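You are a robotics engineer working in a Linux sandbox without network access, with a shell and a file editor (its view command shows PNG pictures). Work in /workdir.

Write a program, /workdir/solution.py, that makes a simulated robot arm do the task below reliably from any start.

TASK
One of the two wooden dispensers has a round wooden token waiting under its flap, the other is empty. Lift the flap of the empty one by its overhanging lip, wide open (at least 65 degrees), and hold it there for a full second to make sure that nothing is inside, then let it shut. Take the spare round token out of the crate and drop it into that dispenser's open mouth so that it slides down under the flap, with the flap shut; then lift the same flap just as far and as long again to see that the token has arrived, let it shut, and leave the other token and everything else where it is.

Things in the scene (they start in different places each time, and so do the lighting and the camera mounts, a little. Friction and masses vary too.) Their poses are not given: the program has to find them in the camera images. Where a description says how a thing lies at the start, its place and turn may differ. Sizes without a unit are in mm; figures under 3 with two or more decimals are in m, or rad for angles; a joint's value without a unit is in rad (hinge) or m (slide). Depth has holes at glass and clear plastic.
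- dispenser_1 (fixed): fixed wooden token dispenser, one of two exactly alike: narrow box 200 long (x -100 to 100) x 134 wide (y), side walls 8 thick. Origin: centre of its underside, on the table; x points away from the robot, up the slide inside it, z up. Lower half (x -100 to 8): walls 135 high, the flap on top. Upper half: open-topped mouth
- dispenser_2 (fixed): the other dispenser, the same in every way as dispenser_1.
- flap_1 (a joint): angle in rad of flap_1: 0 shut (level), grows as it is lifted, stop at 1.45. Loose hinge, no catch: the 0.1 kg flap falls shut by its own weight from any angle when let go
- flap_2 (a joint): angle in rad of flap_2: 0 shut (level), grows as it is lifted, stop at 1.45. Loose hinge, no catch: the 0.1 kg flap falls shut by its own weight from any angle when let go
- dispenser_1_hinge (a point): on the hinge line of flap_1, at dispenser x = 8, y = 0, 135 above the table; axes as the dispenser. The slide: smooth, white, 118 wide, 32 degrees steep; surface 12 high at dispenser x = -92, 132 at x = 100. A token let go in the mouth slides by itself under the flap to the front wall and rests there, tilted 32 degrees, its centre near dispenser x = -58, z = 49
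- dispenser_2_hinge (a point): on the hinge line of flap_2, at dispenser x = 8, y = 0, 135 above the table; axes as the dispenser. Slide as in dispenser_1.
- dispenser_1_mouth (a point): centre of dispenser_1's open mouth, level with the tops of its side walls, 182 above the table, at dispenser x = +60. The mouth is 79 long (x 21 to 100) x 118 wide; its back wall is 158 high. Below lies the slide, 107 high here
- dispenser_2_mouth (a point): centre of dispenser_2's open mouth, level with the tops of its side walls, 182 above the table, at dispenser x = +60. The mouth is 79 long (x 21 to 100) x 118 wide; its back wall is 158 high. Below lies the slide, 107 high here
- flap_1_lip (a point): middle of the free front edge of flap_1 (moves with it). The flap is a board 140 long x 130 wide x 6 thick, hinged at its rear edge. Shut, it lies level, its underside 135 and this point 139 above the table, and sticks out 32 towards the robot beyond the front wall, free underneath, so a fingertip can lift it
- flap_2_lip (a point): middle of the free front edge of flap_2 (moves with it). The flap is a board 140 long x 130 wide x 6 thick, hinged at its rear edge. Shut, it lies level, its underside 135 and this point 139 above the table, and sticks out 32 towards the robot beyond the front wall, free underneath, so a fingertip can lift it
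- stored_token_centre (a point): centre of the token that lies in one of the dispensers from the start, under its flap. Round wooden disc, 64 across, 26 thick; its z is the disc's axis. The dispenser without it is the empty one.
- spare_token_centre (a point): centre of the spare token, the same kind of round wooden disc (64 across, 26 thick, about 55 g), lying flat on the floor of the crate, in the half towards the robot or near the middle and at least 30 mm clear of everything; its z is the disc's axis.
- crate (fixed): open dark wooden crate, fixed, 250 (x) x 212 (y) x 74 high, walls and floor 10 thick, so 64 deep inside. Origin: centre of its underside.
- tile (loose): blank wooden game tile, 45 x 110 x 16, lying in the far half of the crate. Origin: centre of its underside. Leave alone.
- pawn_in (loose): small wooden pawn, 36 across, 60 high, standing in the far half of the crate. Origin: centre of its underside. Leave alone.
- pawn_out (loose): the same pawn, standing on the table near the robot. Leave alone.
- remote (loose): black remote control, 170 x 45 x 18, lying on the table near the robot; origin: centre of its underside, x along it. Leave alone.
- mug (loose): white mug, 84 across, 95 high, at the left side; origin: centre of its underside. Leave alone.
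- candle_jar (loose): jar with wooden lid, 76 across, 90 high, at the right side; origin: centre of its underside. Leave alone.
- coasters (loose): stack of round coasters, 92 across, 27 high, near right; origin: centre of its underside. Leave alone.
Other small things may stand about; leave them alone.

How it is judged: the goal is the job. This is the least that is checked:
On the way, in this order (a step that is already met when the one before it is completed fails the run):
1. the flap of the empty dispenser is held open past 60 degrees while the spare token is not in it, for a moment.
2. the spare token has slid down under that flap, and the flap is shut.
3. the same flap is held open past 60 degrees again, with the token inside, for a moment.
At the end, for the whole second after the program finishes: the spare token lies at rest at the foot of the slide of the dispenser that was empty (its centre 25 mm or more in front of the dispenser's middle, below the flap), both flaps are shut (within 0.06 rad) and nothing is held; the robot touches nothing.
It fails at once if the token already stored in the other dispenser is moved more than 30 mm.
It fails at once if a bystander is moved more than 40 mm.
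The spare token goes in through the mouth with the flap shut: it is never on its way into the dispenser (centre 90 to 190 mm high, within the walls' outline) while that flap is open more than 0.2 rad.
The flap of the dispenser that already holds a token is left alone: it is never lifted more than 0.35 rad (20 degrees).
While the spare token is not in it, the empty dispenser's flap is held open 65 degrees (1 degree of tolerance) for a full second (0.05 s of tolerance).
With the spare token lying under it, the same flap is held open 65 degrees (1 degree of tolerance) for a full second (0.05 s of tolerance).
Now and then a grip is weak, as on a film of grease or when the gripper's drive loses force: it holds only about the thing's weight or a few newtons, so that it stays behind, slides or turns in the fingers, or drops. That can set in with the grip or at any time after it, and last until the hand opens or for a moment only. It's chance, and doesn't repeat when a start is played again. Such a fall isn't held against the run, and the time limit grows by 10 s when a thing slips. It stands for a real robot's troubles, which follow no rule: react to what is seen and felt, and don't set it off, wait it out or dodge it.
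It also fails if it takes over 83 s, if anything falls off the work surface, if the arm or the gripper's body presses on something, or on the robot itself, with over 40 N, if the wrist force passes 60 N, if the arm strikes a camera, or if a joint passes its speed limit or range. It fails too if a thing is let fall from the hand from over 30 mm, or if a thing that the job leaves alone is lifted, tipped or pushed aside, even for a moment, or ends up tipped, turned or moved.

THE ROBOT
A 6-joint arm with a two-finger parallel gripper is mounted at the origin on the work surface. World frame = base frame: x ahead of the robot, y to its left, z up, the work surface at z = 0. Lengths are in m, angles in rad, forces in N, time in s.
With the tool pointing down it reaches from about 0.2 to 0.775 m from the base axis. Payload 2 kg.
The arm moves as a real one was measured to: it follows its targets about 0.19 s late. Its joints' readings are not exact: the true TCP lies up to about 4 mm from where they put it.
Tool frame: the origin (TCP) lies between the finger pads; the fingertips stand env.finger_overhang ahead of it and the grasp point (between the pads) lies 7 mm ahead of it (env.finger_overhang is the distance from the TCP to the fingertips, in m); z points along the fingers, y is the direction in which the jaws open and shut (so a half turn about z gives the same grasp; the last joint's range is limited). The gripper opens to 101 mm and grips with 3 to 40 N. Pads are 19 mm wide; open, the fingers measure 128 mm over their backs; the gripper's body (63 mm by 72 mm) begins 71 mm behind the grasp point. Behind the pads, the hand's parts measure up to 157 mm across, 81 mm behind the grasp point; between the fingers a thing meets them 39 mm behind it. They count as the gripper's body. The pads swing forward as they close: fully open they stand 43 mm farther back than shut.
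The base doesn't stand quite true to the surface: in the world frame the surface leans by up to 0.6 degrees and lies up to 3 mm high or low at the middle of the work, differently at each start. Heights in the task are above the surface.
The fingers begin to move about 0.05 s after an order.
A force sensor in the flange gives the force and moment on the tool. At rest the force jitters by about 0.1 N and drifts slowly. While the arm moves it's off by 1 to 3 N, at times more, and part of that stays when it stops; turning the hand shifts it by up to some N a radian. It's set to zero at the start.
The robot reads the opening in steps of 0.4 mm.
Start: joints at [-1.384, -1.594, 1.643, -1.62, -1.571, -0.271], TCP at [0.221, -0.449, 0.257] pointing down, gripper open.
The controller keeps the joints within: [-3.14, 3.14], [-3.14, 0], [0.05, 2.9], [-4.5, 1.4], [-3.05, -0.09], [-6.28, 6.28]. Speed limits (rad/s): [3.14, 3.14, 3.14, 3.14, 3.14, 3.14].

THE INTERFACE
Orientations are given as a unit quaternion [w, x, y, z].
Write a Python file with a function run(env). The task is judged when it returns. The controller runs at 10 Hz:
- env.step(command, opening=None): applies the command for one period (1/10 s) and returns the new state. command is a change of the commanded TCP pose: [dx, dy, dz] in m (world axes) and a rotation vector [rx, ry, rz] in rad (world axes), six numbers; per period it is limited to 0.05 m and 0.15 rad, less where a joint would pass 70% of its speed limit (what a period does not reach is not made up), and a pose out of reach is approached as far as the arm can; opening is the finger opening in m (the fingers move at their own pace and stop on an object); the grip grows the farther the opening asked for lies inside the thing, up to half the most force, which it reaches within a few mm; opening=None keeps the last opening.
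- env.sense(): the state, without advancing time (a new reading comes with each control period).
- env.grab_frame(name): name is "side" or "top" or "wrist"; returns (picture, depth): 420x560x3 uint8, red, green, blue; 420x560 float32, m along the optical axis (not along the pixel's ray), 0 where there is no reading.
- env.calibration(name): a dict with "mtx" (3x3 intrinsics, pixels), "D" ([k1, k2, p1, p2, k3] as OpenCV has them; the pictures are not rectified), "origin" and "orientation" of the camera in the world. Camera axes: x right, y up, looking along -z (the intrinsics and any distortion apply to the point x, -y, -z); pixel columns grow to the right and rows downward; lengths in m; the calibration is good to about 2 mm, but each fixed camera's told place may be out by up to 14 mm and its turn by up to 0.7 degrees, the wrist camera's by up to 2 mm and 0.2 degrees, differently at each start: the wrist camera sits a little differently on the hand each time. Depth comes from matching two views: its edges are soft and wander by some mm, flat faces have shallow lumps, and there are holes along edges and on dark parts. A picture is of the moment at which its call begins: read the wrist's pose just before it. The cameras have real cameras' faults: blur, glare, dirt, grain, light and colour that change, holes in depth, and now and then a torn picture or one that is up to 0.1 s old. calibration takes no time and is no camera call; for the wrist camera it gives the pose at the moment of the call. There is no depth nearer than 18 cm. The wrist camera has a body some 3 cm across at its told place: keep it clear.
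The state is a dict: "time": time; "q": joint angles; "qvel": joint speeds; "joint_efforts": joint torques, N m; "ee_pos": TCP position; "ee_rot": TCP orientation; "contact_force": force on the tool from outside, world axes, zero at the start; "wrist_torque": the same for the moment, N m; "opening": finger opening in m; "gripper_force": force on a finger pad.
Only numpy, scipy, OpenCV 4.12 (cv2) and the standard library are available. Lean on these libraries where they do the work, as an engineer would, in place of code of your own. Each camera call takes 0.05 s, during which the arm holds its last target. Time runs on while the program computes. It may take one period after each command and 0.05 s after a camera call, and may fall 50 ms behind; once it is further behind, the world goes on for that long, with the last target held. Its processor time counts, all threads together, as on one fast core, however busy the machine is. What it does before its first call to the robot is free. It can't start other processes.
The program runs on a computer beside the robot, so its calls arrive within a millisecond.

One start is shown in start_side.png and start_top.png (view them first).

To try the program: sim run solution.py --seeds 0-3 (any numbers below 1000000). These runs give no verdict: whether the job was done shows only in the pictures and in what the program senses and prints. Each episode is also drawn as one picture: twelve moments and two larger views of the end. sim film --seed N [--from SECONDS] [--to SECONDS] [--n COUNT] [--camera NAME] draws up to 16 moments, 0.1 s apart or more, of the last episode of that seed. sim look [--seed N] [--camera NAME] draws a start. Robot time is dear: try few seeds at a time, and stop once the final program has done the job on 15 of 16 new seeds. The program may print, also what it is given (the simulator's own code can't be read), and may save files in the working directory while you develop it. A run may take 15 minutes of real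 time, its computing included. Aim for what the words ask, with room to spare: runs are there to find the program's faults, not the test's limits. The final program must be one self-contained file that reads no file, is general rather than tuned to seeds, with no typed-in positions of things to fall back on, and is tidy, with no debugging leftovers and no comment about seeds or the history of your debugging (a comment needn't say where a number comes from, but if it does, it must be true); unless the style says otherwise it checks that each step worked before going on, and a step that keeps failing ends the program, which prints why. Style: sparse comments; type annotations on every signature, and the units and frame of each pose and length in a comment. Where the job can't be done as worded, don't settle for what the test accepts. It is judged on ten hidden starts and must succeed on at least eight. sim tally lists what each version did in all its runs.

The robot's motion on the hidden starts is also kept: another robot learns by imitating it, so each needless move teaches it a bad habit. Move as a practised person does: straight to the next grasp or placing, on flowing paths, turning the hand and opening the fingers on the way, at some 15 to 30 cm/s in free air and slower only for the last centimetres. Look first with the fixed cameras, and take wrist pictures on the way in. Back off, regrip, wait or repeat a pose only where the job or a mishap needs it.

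View /workdir/start_side.png

View /workdir/start_top.png

```bash
cd /workdir; ls -la; sim --help; sim run --help; sim film --help; sim look --help; nproc; python3 -c "import numpy, scipy, cv2; print(numpy.__version__, scipy.__version__, cv2.__version__)"; python3 -c "import matplotlib"
```

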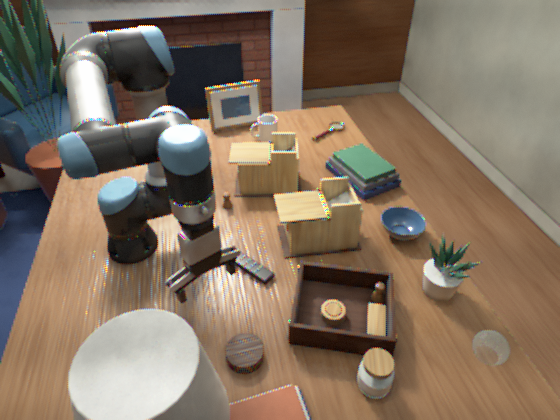

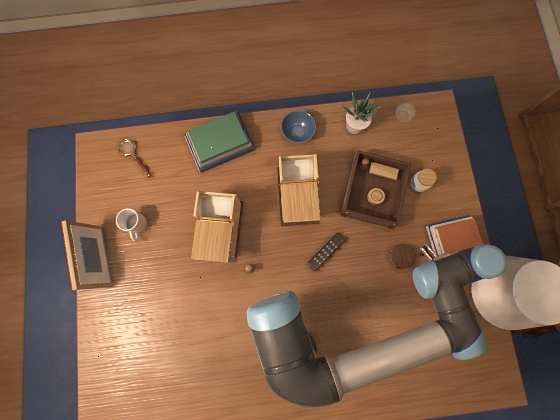

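```text
total 672
drwxr-xr-x  3 agent agent   4096 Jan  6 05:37 .
drwxr-xr-x 23 root  root    4096 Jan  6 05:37 ..
drwxr-xr-x  2 agent agent   4096 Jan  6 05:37 pics
-rw-r--r--  1 agent agent 354351 Jan  1  1970 start_side.png
-rw-r--r--  1 agent agent 316576 Jan  1  1970 start_top.png
usage: sim [-h] {run,look,film,tally} ...

positional arguments:
  {run,look,film,tally}

options:
  -h, --help            show this help message and exit
usage: sim run [-h] [--seeds SEEDS] [--film] program

positional arguments:
  program

options:
  -h, --help     show this help message and exit
  --seeds SEEDS
  --film
usage: sim film [-h] [--seed SEED] [--from START] [--to STOP] [--n N]
                [--camera CAMERA]

options:
  -h, --help       show this help message and exit
  --seed SEED
  --from START
  --to STOP
  --n N
  --camera CAMERA
usage: sim look [-h] [--seed SEED] [--camera CAMERA]

options:
  -h, --help       show this help message and exit
  --seed SEED
  --camera CAMERA
4
2.3.5 1.16.1 4.12.0
Traceback (most recent call last):
  File "<string>", line 1, in <module>
    import matplotlib
ModuleNotFoundError: No module named 'matplotlib'
```

```bash
cd /workdir; for s in 0 1 2 3; do sim look --seed $s; done; sim look --seed 0 --camera wrist; ls pics; sim tally
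```

```text
picture: /workdir/pics/look_1.png
picture: /workdir/pics/look_2.png
picture: /workdir/pics/look_3.png
picture: /workdir/pics/look_4.png
picture: /workdir/pics/look_5.png
look_1.png
look_2.png
look_3.png
look_4.png
look_5.png
no runs yet
```

View /workdir/pics/look_1.png

View /workdir/pics/look_2.png

View /workdir/pics/look_3.png

View /workdir/pics/look_5.png

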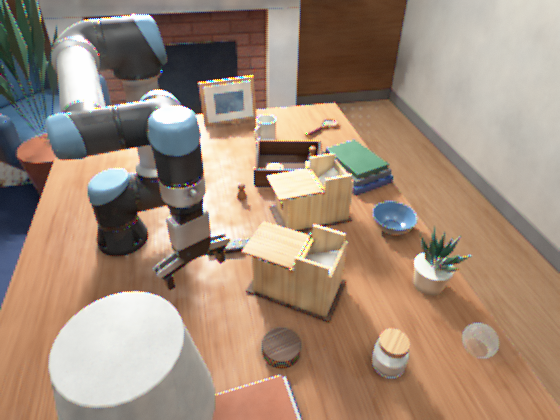

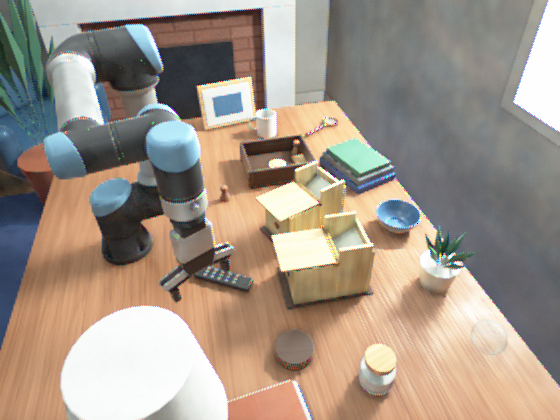

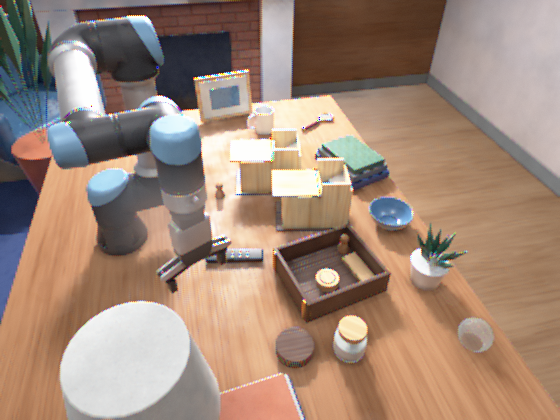

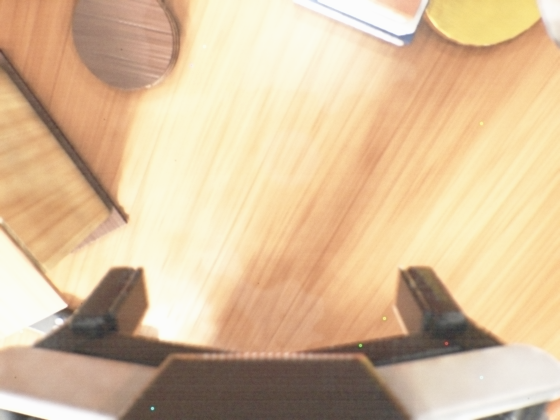

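```bash
cd /workdir; mkdir -p dev data; cat > dev/collect.py <<'E'
import numpy as np, pickle, time, os
def run(env):
    out={}
    s=env.sense(); out['state']=s
    for n in ('top','side','wrist'):
        out[n+'_cal']=env.calibration(n)
        out[n]=[env.grab_frame(n) for _ in range(3 if n!='wrist' else 1)]
    print(s, env.finger_overhang, [a for a in dir(env) if not a.startswith('_')])
    for n in ('top','side','wrist'): print(n,out[n+'_cal'])
    k=len([f for f in os.listdir('/workdir/data') if f.startswith('s')])
    pickle.dump(out,open(f'/workdir/data/s{time.time_ns()}.pkl','wb'))
E
sim run dev/collect.py --seeds 0; ls data
```

```text
seed 0: ran (1.65 s)
  peaks (forces smoothed over 0.04 s; joint_speed as a share of its limit): {'wrist_N': 0.02, 'joint_speed': 0.0}
  printed:
    {'time': 0.0, 'q': array([-1.384308, -1.5939  ,  1.643412, -1.6203  , -1.5708  , -0.27132 ]), 'qvel': array([ 0.00177167, -0.00102948, -0.00382003, -0.00118317, -0.00311281,
           -0.00042007]), 'joint_efforts': array([-9.99287326e-02, -2.11790812e+01, -2.25212529e+01, -2.40468697e+00,
            1.84985361e-03,  1.51791351e-03]), 'ee_pos': array([ 0.22098693, -0.44850222,  0.25698797]), 'ee_rot': array([-1.82371385e-06,  8.49112239e-01, -5.28212463e-01, -4.16905925e-06]), 'contact_force': array([0., 0., 0.]), 'wrist_torque': array([-3.47422843e-05, -4.88835040e-04,  2.95701399e-04]), 'gripper_force': 0.0, 'opening': 0.10062} 0.022 ['PlanningError', 'calibration', 'finger_overhang', 'grab_frame', 'sense', 'step']
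    top {'mtx': array([[378.09916667,   0.        , 283.57166667],
           [  0.        , 377.62083333, 209.75083333],
           [  0.        ,   0.        ,   1.        ]]), 'D': array([-0.0562 ,  0.06441,  0.0006 ,  0.00081, -0.02084]), 'origin': array([ 0.20830115, -0.02180744,  1.4457033 ]), 'orientation': array([-0.69292795, -0.07464999,  0.07085024,  0.71362348])}
    side {'mtx': array([[428.39125,   0.     , 276.79625],
           [  0.     , 428.39125, 189.97875],
           [  0.     ,   0.     ,   1.     ]]), 'D': array([0., 0., 0., 0., 0.]), 'origin': array([ 0.25259177, -1.05515847,  0.91323487]), 'orientation': array([ 0.88781811,  0.44774639, -0.04759121, -0.09506445])}
    wrist {'mtx': array([[378.35 ,   0.   , 280.375],
           [  0.   , 378.175, 209.85 ],
           [  0.   ,   0.   ,   1.   ]]), 'D': array([-0.028 ,  0.0185,  0.    ,  0.    ,  0.    ]), 'origin': array([ 0.25546847, -0.5273701 ,  0.40807955]), 'orientation': array([-0.22237156,  0.04359795, -0.18921103,  0.95543147])}
1 run
s1799213913958654762.pkl
```

```bash
cd /workdir; mv data/s17* data/start_0.pkl; for s in 1 2 3 4 5 6 7; do sim run dev/collect.py --seeds $s | head -1; mv data/s17* data/start_$s.pkl; done; ls data pics
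cat > dev/view.py <<'E'
import numpy as np, pickle, cv2, sys
from scipy.spatial.transform import Rotation as R
def rot(q): return R.from_quat([q[1],q[2],q[3],q[0]]).as_matrix()
def cloud(d,c):
    u,v=np.meshgrid(np.arange(560),np.arange(420))
    p=cv2.undistortPoints(np.stack([u,v],-1).reshape(-1,1,2).astype(np.float64),c['mtx'],c['D']).reshape(420,560,2)
    P=np.stack([p[...,0]*d,-p[...,1]*d,-d],-1)
    return P@rot(c['orientation']).T+c['origin']
if __name__=='__main__':
    rows=[]
    for s in map(int,sys.argv[1:]):
        o=pickle.load(open(f'data/start_{s}.pkl','rb'))
        row=[]
        for n in ('top','side'):
            im,d=o[n][0]; P=cloud(d,o[n+'_cal'])
            h=cv2.applyColorMap(np.clip((P[...,2]+.02)/.22*255,0,255).astype(np.uint8),cv2.COLORMAP_TURBO); h[d==0]=0
            sl=(slice(90,300),slice(130,440)) if n=='top' else (slice(110,320),slice(160,470))
            row+=[cv2.resize(x[sl],None,fx=1.6,fy=1.6,interpolation=cv2.INTER_CUBIC) for x in (im[...,::-1],h)]
        rows.append(np.hstack(row))
    cv2.imwrite('pics/v.png',np.vstack(rows))
E
python3 dev/view.py 0 1 2 3
```

View /workdir/pics/v.png

```text
seed 1: ran (1.65 s)
seed 2: ran (1.65 s)
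seed 3: ran (1.65 s)
seed 4: ran (1.65 s)
seed 5: ran (1.65 s)
seed 6: ran (1.65 s)
seed 7: ran (1.65 s)
data:
start_0.pkl
start_1.pkl
start_2.pkl
start_3.pkl
start_4.pkl
start_5.pkl
start_6.pkl
start_7.pkl

pics:
look_1.png
look_2.png
look_3.png
look_4.png
look_5.png
```

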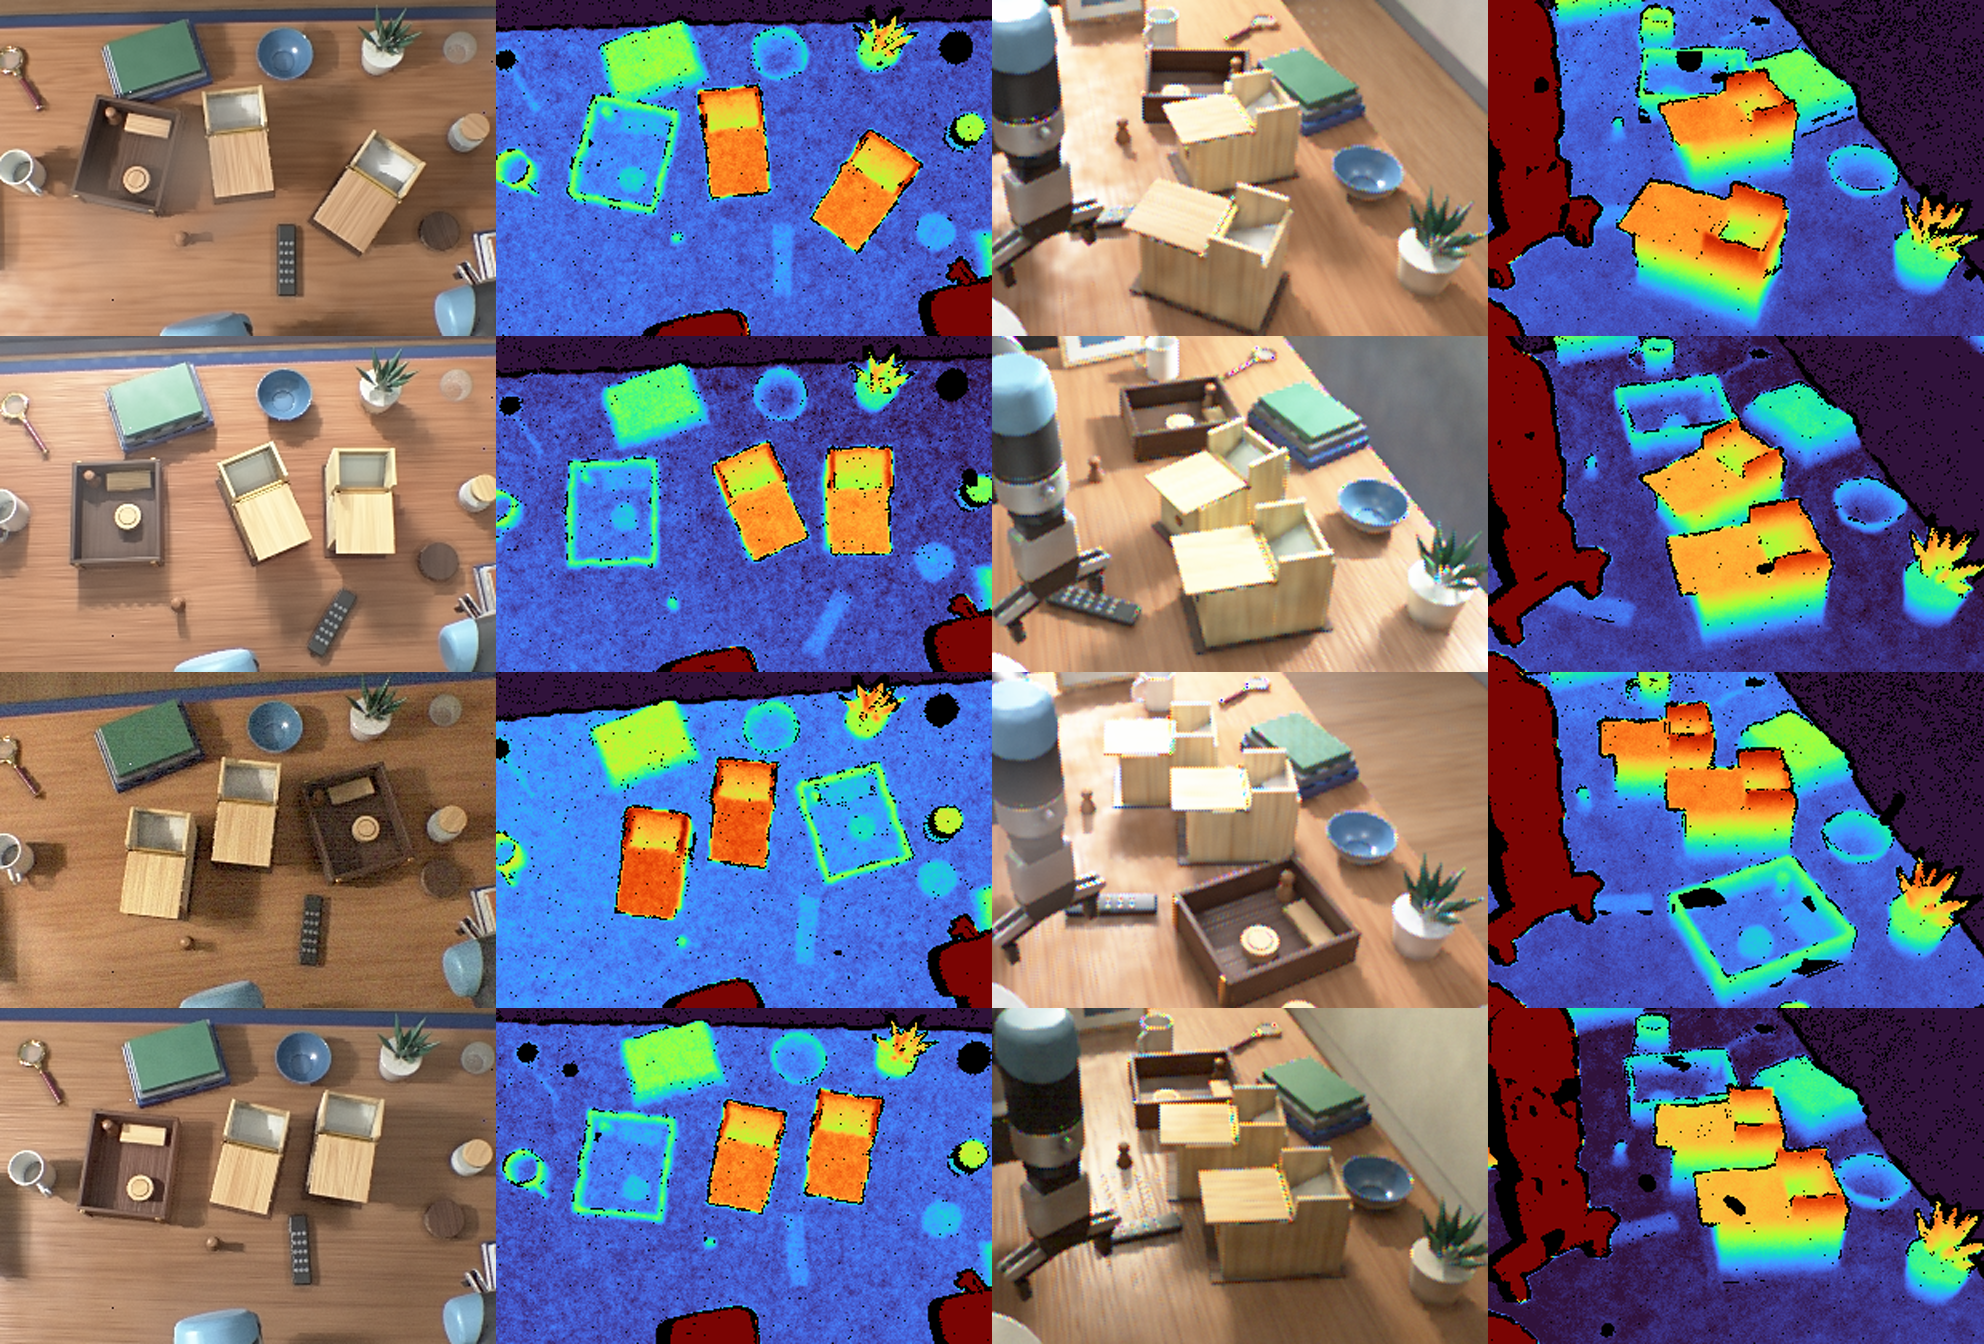

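```bash
cd /workdir; cat > dev/layout.py <<'E'
import sys; sys.path.insert(0,'dev')
from view import *
rows=[]
for s in range(8):
    o=pickle.load(open(f'data/start_{s}.pkl','rb'))
    c=o['top_cal']; d=o['top'][0][1]; P=cloud(d,c)[d>0]
    P=P[(P[:,0]>.15)&(P[:,0]<.9)&(abs(P[:,1])<.6)]
    m=abs(P[:,2]-np.median(P[:,2]))<.02
    for t in (.012,.008,.008):
        k=np.linalg.lstsq(np.c_[P[m,:2],np.ones(m.sum())],P[m,2],rcond=None)[0]; h=P[:,2]-P[:,:2]@k[:2]-k[2]; m=abs(h)<t
    H=np.zeros((188,300),np.float32); ij=((P[:,:2]-[.15,-.6])/.004).astype(int); np.maximum.at(H,(ij[:,0],ij[:,1]),h)
    M=cv2.morphologyEx(((H>.095)&(H<.2)).astype(np.uint8),cv2.MORPH_CLOSE,np.ones((3,3)))
    out=[]
    for cn in cv2.findContours(M,cv2.RETR_EXTERNAL,cv2.CHAIN_APPROX_NONE)[0]:
        (a,b),(w,l),an=cv2.minAreaRect(cn)
        if w*l>1500:
            x,y=b*.004+.15,a*.004-.6
            yaw=(-an+45)%90-45
            out.append(f'({x:.3f},{y:.3f}) r={np.hypot(x,y):.3f} az={np.degrees(np.arctan2(y,x)):.0f} yaw={yaw:.0f} {w*4:.0f}x{l*4:.0f}')
    print(s,k.round(4),h[m].std().round(4),out)
    rows.append(cv2.resize(cv2.applyColorMap(np.clip(H/.25*255,0,255).astype(np.uint8),cv2.COLORMAP_TURBO)[::-1,::-1],None,fx=2,fy=2,interpolation=0))
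    c=o['wrist_cal']; st=o['state']; Rt=rot(st['ee_rot'])
    print('   cam',(Rt.T@(c['origin']-st['ee_pos'])).round(4),(Rt.T@rot(c['orientation']))[:,2].round(3))
cv2.imwrite('pics/v.png',np.vstack([np.hstack(rows[i:i+3]) for i in (0,3,5)]))
E
python3 dev/layout.py
```

View /workdir/pics/v.png

```text
0 [-0.0017  0.0075  0.0066] 0.0038 ['(0.601,-0.010) r=0.601 az=-1 yaw=7 259x146', '(0.481,-0.294) r=0.564 az=-31 yaw=-37 144x252']
   cam [ 0.086   0.0039 -0.1511] [ 0.381  0.001 -0.925]
1 [-0.011   0.0091  0.004 ] 0.0038 ['(0.536,-0.036) r=0.537 az=-4 yaw=22 255x143', '(0.530,-0.265) r=0.593 az=-27 yaw=-6 156x263']
   cam [ 0.086   0.0039 -0.1511] [ 0.381  0.001 -0.925]
2 [0.008  0.0089 0.012 ] 0.0038 ['(0.610,-0.030) r=0.611 az=-3 yaw=-10 142x257', '(0.510,0.185) r=0.543 az=20 yaw=-12 147x251']
   cam [ 0.086   0.0039 -0.1511] [ 0.381  0.001 -0.925]
3 [ 0.0087 -0.0048  0.0004] 0.0039 ['(0.595,-0.225) r=0.636 az=-21 yaw=-9 143x260', '(0.562,-0.007) r=0.562 az=-1 yaw=-8 144x251']
   cam [ 0.086   0.0039 -0.1511] [ 0.381  0.001 -0.925]
4 [-0.0081  0.001  -0.0071] 0.0039 ['(0.604,0.274) r=0.663 az=24 yaw=-11 153x261', '(0.555,0.090) r=0.562 az=9 yaw=-9 144x253']
   cam [ 0.086   0.0039 -0.1511] [ 0.381  0.001 -0.925]
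5 [-0.0012  0.008  -0.007 ] 0.0038 ['(0.547,0.082) r=0.553 az=8 yaw=-6 140x256', '(0.481,0.323) r=0.579 az=34 yaw=13 256x152']
   cam [ 0.086   0.0039 -0.1511] [ 0.381  0.001 -0.925]
6 [-0.0052 -0.0047  0.0054] 0.0038 ['(0.539,0.260) r=0.598 az=26 yaw=-3 160x250', '(0.511,-0.325) r=0.605 az=-32 yaw=-14 147x259']
   cam [ 0.086   0.0039 -0.1511] [ 0.381  0.001 -0.925]
7 [ 0.0158  0.0084 -0.003 ] 0.0038 ['(0.589,0.044) r=0.590 az=4 yaw=7 243x140', '(0.554,-0.362) r=0.662 az=-33 yaw=0 248x148']
   cam [ 0.086   0.0039 -0.1511] [ 0.381  0.001 -0.925]
```

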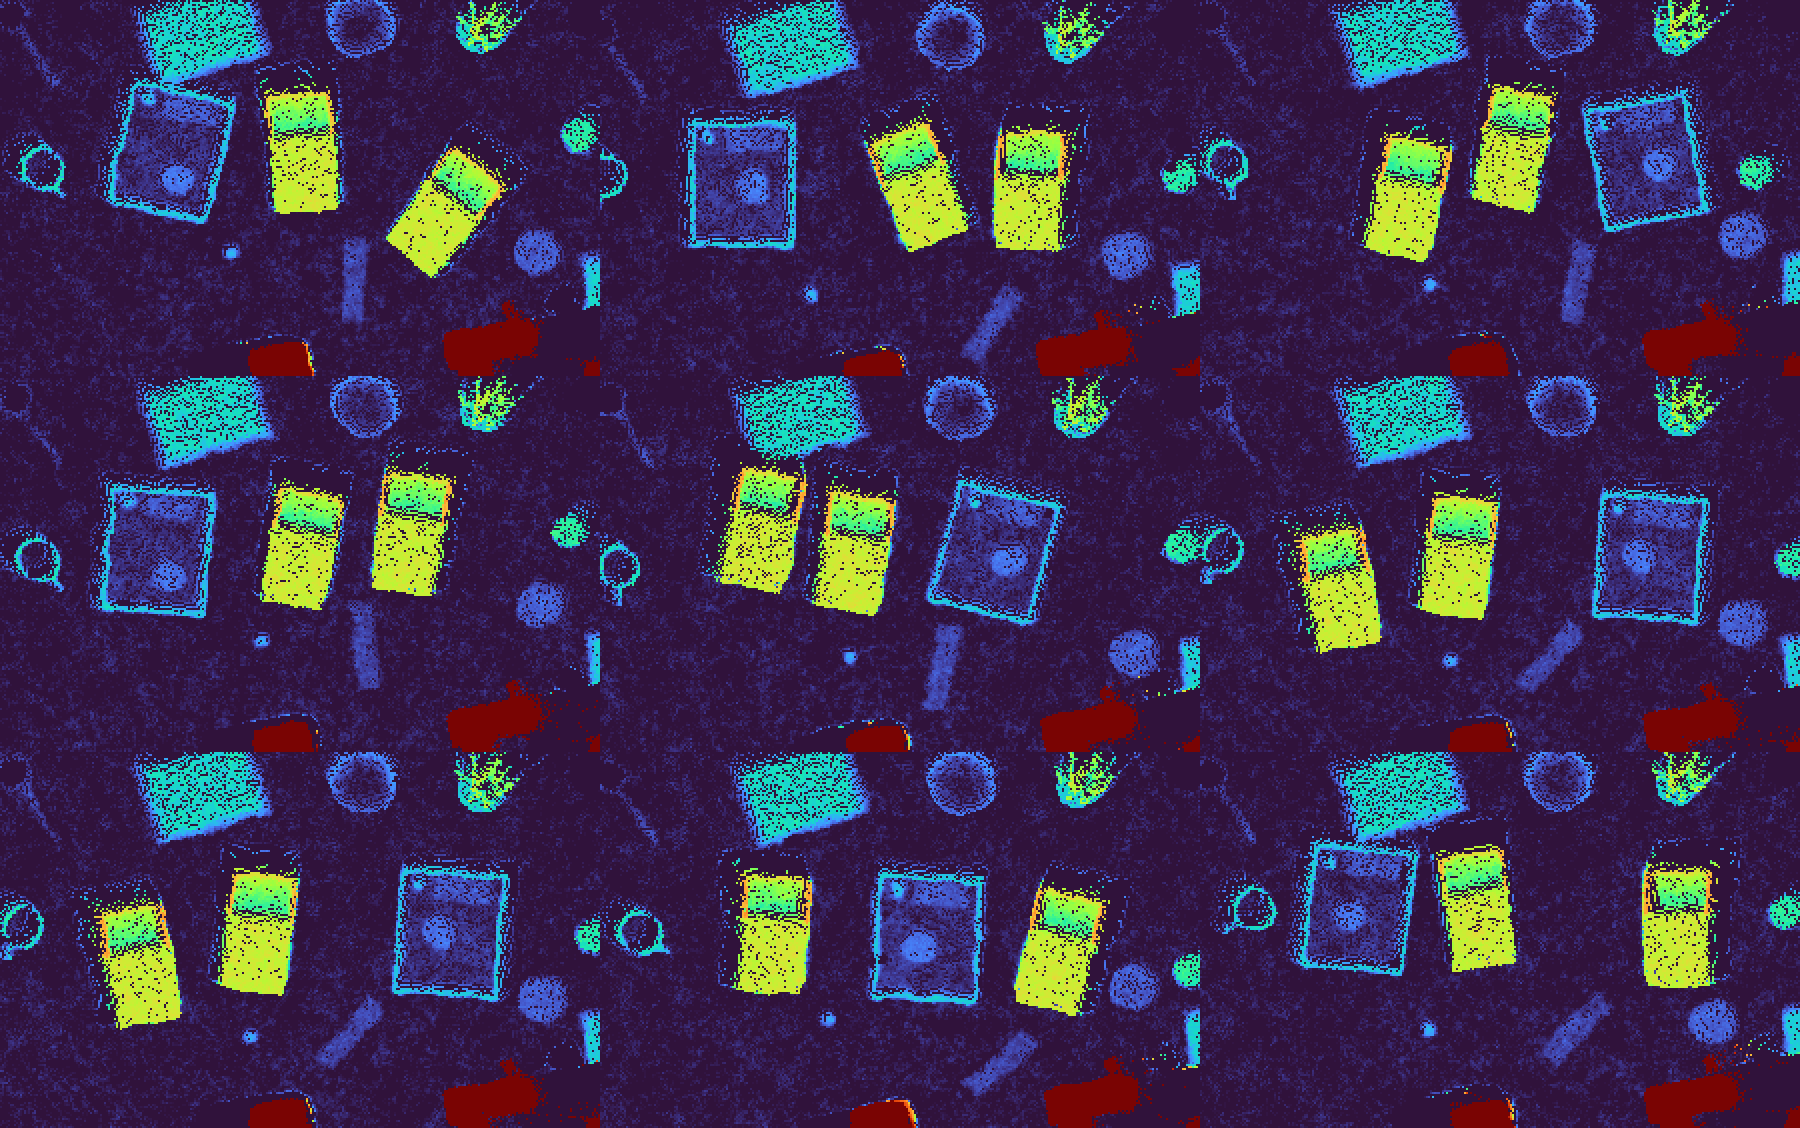

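```bash
cd /workdir; cat > dev/explore.py <<'E'
import numpy as np, pickle
from scipy.spatial.transform import Rotation as R, Slerp
def rot(q): return R.from_quat([q[1],q[2],q[3],q[0]])
def tool(yaw,tilt): return R.from_euler('z',yaw)*R.from_euler('y',-tilt)*R.from_euler('x',np.pi)
def run(env):
    s=env.sense(); cur=[s['ee_pos'].copy(),rot(s['ee_rot'])]; log=[]; shots=[]
    def move(p,r,op=None,v=.2,settle=5):
        T=max(np.linalg.norm(p-cur[0])/v,(r*cur[1].inv()).magnitude()/.6,.4)*1.4; n=int(T*10)+1
        p0,r0=cur; sl=Slerp([0,1],R.concatenate([r0,r]))
        for i in range(1,n+1+settle):
            t=min(i/n,1); t=t*t*(3-2*t); pn=p0+(p-p0)*t; rn=sl(t)
            st=env.step(np.r_[pn-cur[0],(rn*cur[1].inv()).as_rotvec()],op); cur[:]=[pn,rn]; log.append((pn,rn.as_quat(),st))
        print('err',((st['ee_pos']-p)*1000).round(1),st['q'].round(2),st['contact_force'].round(1),st['opening'])
    def shot(tag,cam='wrist'):
        st=env.sense(); c=env.calibration(cam); shots.append((tag,cam,st,c,*env.grab_frame(cam)))
    shot('top','top')
    for k,(x,y,yaw) in enumerate([(.481,-.294,-37),(.601,-.010,7)]):
        yaw=np.radians(yaw); Z=R.from_euler('z',yaw); o=np.array([x,y,0])+Z.apply([.012,0,0])
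        for tag,cx,cz,tilt in [('p52',.18,.35,-5),('p45',.225,.33,-15),('p41',.26,.32,-20),('mid',.08,.40,0),('front',-.12,.40,25)]:
            r=tool(yaw,np.radians(tilt)); p=o+Z.apply([cx,0,cz])-r.apply([.086,.004,-.151])
            move(p,r); shot(f'{k}{tag}')
    p=np.array([.3,-.3,.3]); move(p,tool(-np.pi/2,0))
    move(np.array([.3,-.52,.45]),tool(-np.pi/2,np.radians(-25)))
    for op in (.101,.08,.064,.04,0.):
        move(cur[0],cur[1],op,settle=8); shot(f'g{op}','side'); shot(f'w{op}')
    move(cur[0],tool(0,0),.064); shot('gs','side')
    pickle.dump((log,shots),open('/workdir/data/explore.pkl','wb'))
E
sim run dev/explore.py --seeds 0
cat > dev/v2.py <<'E'
import sys; sys.path.insert(0,'dev')
from view import *
log,shots=pickle.load(open('data/explore.pkl','rb'))
def pair(sh,lo=-.02,hi=.2):
    tag,cam,st,c,im,d=sh; P=cloud(d,c)
    h=cv2.applyColorMap(np.clip((P[...,2]-lo)/(hi-lo)*255,0,255).astype(np.uint8),cv2.COLORMAP_TURBO); h[d==0]=0
    im=im[...,::-1].copy(); cv2.putText(im,tag,(5,20),0,.7,(0,0,255),2)
    return np.vstack([im,h])
cv2.imwrite('pics/v.png',np.vstack([np.hstack([pair(s) for s in shots[i:i+3]]) for i in (1,6)]))
cv2.imwrite('pics/v2.png',np.hstack([pair(shots[i]) for i in (4,5,9,10)]))
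E
python3 dev/v2.py
```

View /workdir/pics/v.png

View /workdir/pics/v2.png

```text
seed 0: ran (37.5 s)
  peaks (forces smoothed over 0.04 s; joint_speed as a share of its limit): {'wrist_N': 1.06, 'joint_speed': 0.65}
  printed:
    err [-0. -0.  0.] [-0.76 -1.13  1.19 -1.54 -1.58 -0.11] [-4.5 -0.2  0.3] 0.10062
    err [-0. -0. -0.] [-0.75 -0.91  0.83 -1.23 -1.6  -0.1 ] [-4.9  0.4  2. ] 0.10062
    err [-0.  0. -0.] [-0.74 -0.7   0.46 -0.98 -1.6  -0.09] [-4.7  0.1  2.8] 0.10062
    err [ 0.1 -0.1  0. ] [-0.78 -1.42  1.48 -1.63 -1.57 -0.13] [-4.8  0.  -0. ] 0.10062
    err [ 0.1 -0.1  0. ] [-0.9  -2.04  2.23 -2.18 -1.46 -0.23] [-3.7 -0.9 -3. ] 0.10062
    err [-0. -0. -0.] [-0.18 -1.04  1.05 -1.5  -1.6  -0.3 ] [-9.9 -4.3  0.6] 0.10062
    err [-0.  0. -0.] [-0.15 -0.79  0.61 -1.14 -1.64 -0.26] [-10.1  -4.3   1.8] 0.10062
    err [-7.7 -0.3 -3.7] [-0.13 -0.49  0.05 -0.8  -1.66 -0.24] [-10.1  -4.1   2.9] 0.10062
    err [-7.6 -0.3 -3.7] [-0.24 -1.36  1.41 -1.64 -1.57 -0.36] [-9.5 -4.8 -0.6] 0.10062
    err [-7.6 -0.3 -3.6] [-0.51 -1.96  2.19 -2.16 -1.31 -0.59] [-8.8 -4.4 -3.1] 0.10062
    err [-7.7 -0.3 -3.7] [-1.12 -1.8   1.72 -1.5  -1.58  0.45] [ 3.9 -1.1 -0.6] 0.10062
    err [-17.1  24.3 -29. ] [-1.34 -0.82  0.05 -0.41 -1.47  0.21] [ 4.4 -1.8  2.6] 0.10062
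    err [-17.1  24.3 -29. ] [-1.34 -0.82  0.05 -0.41 -1.47  0.21] [ 4.2 -2.   2.8] 0.10062
    err [-17.1  24.3 -29. ] [-1.34 -0.82  0.05 -0.41 -1.47  0.21] [ 4.3 -2.1  2.7] 0.07995
    err [-17.1  24.3 -29. ] [-1.34 -0.82  0.05 -0.41 -1.47  0.21] [ 4.  -2.   2.7] 0.06396
    err [-17.1  24.3 -29. ] [-1.34 -0.82  0.05 -0.41 -1.47  0.21] [ 4.1 -2.   2.7] 0.04017
    err [-17.1  24.3 -29. ] [-1.34 -0.82  0.05 -0.41 -1.47  0.21] [ 4.1 -1.8  2.9] -0.0
    err [-17.1  24.3 -29. ] [-1.31 -1.35  0.95 -1.17 -1.54 -1.31] [-9.8 -3.5  0.3] 0.06396
seed 0 drawn, picture: /workdir/pics/film_9_0.png
1 run
```

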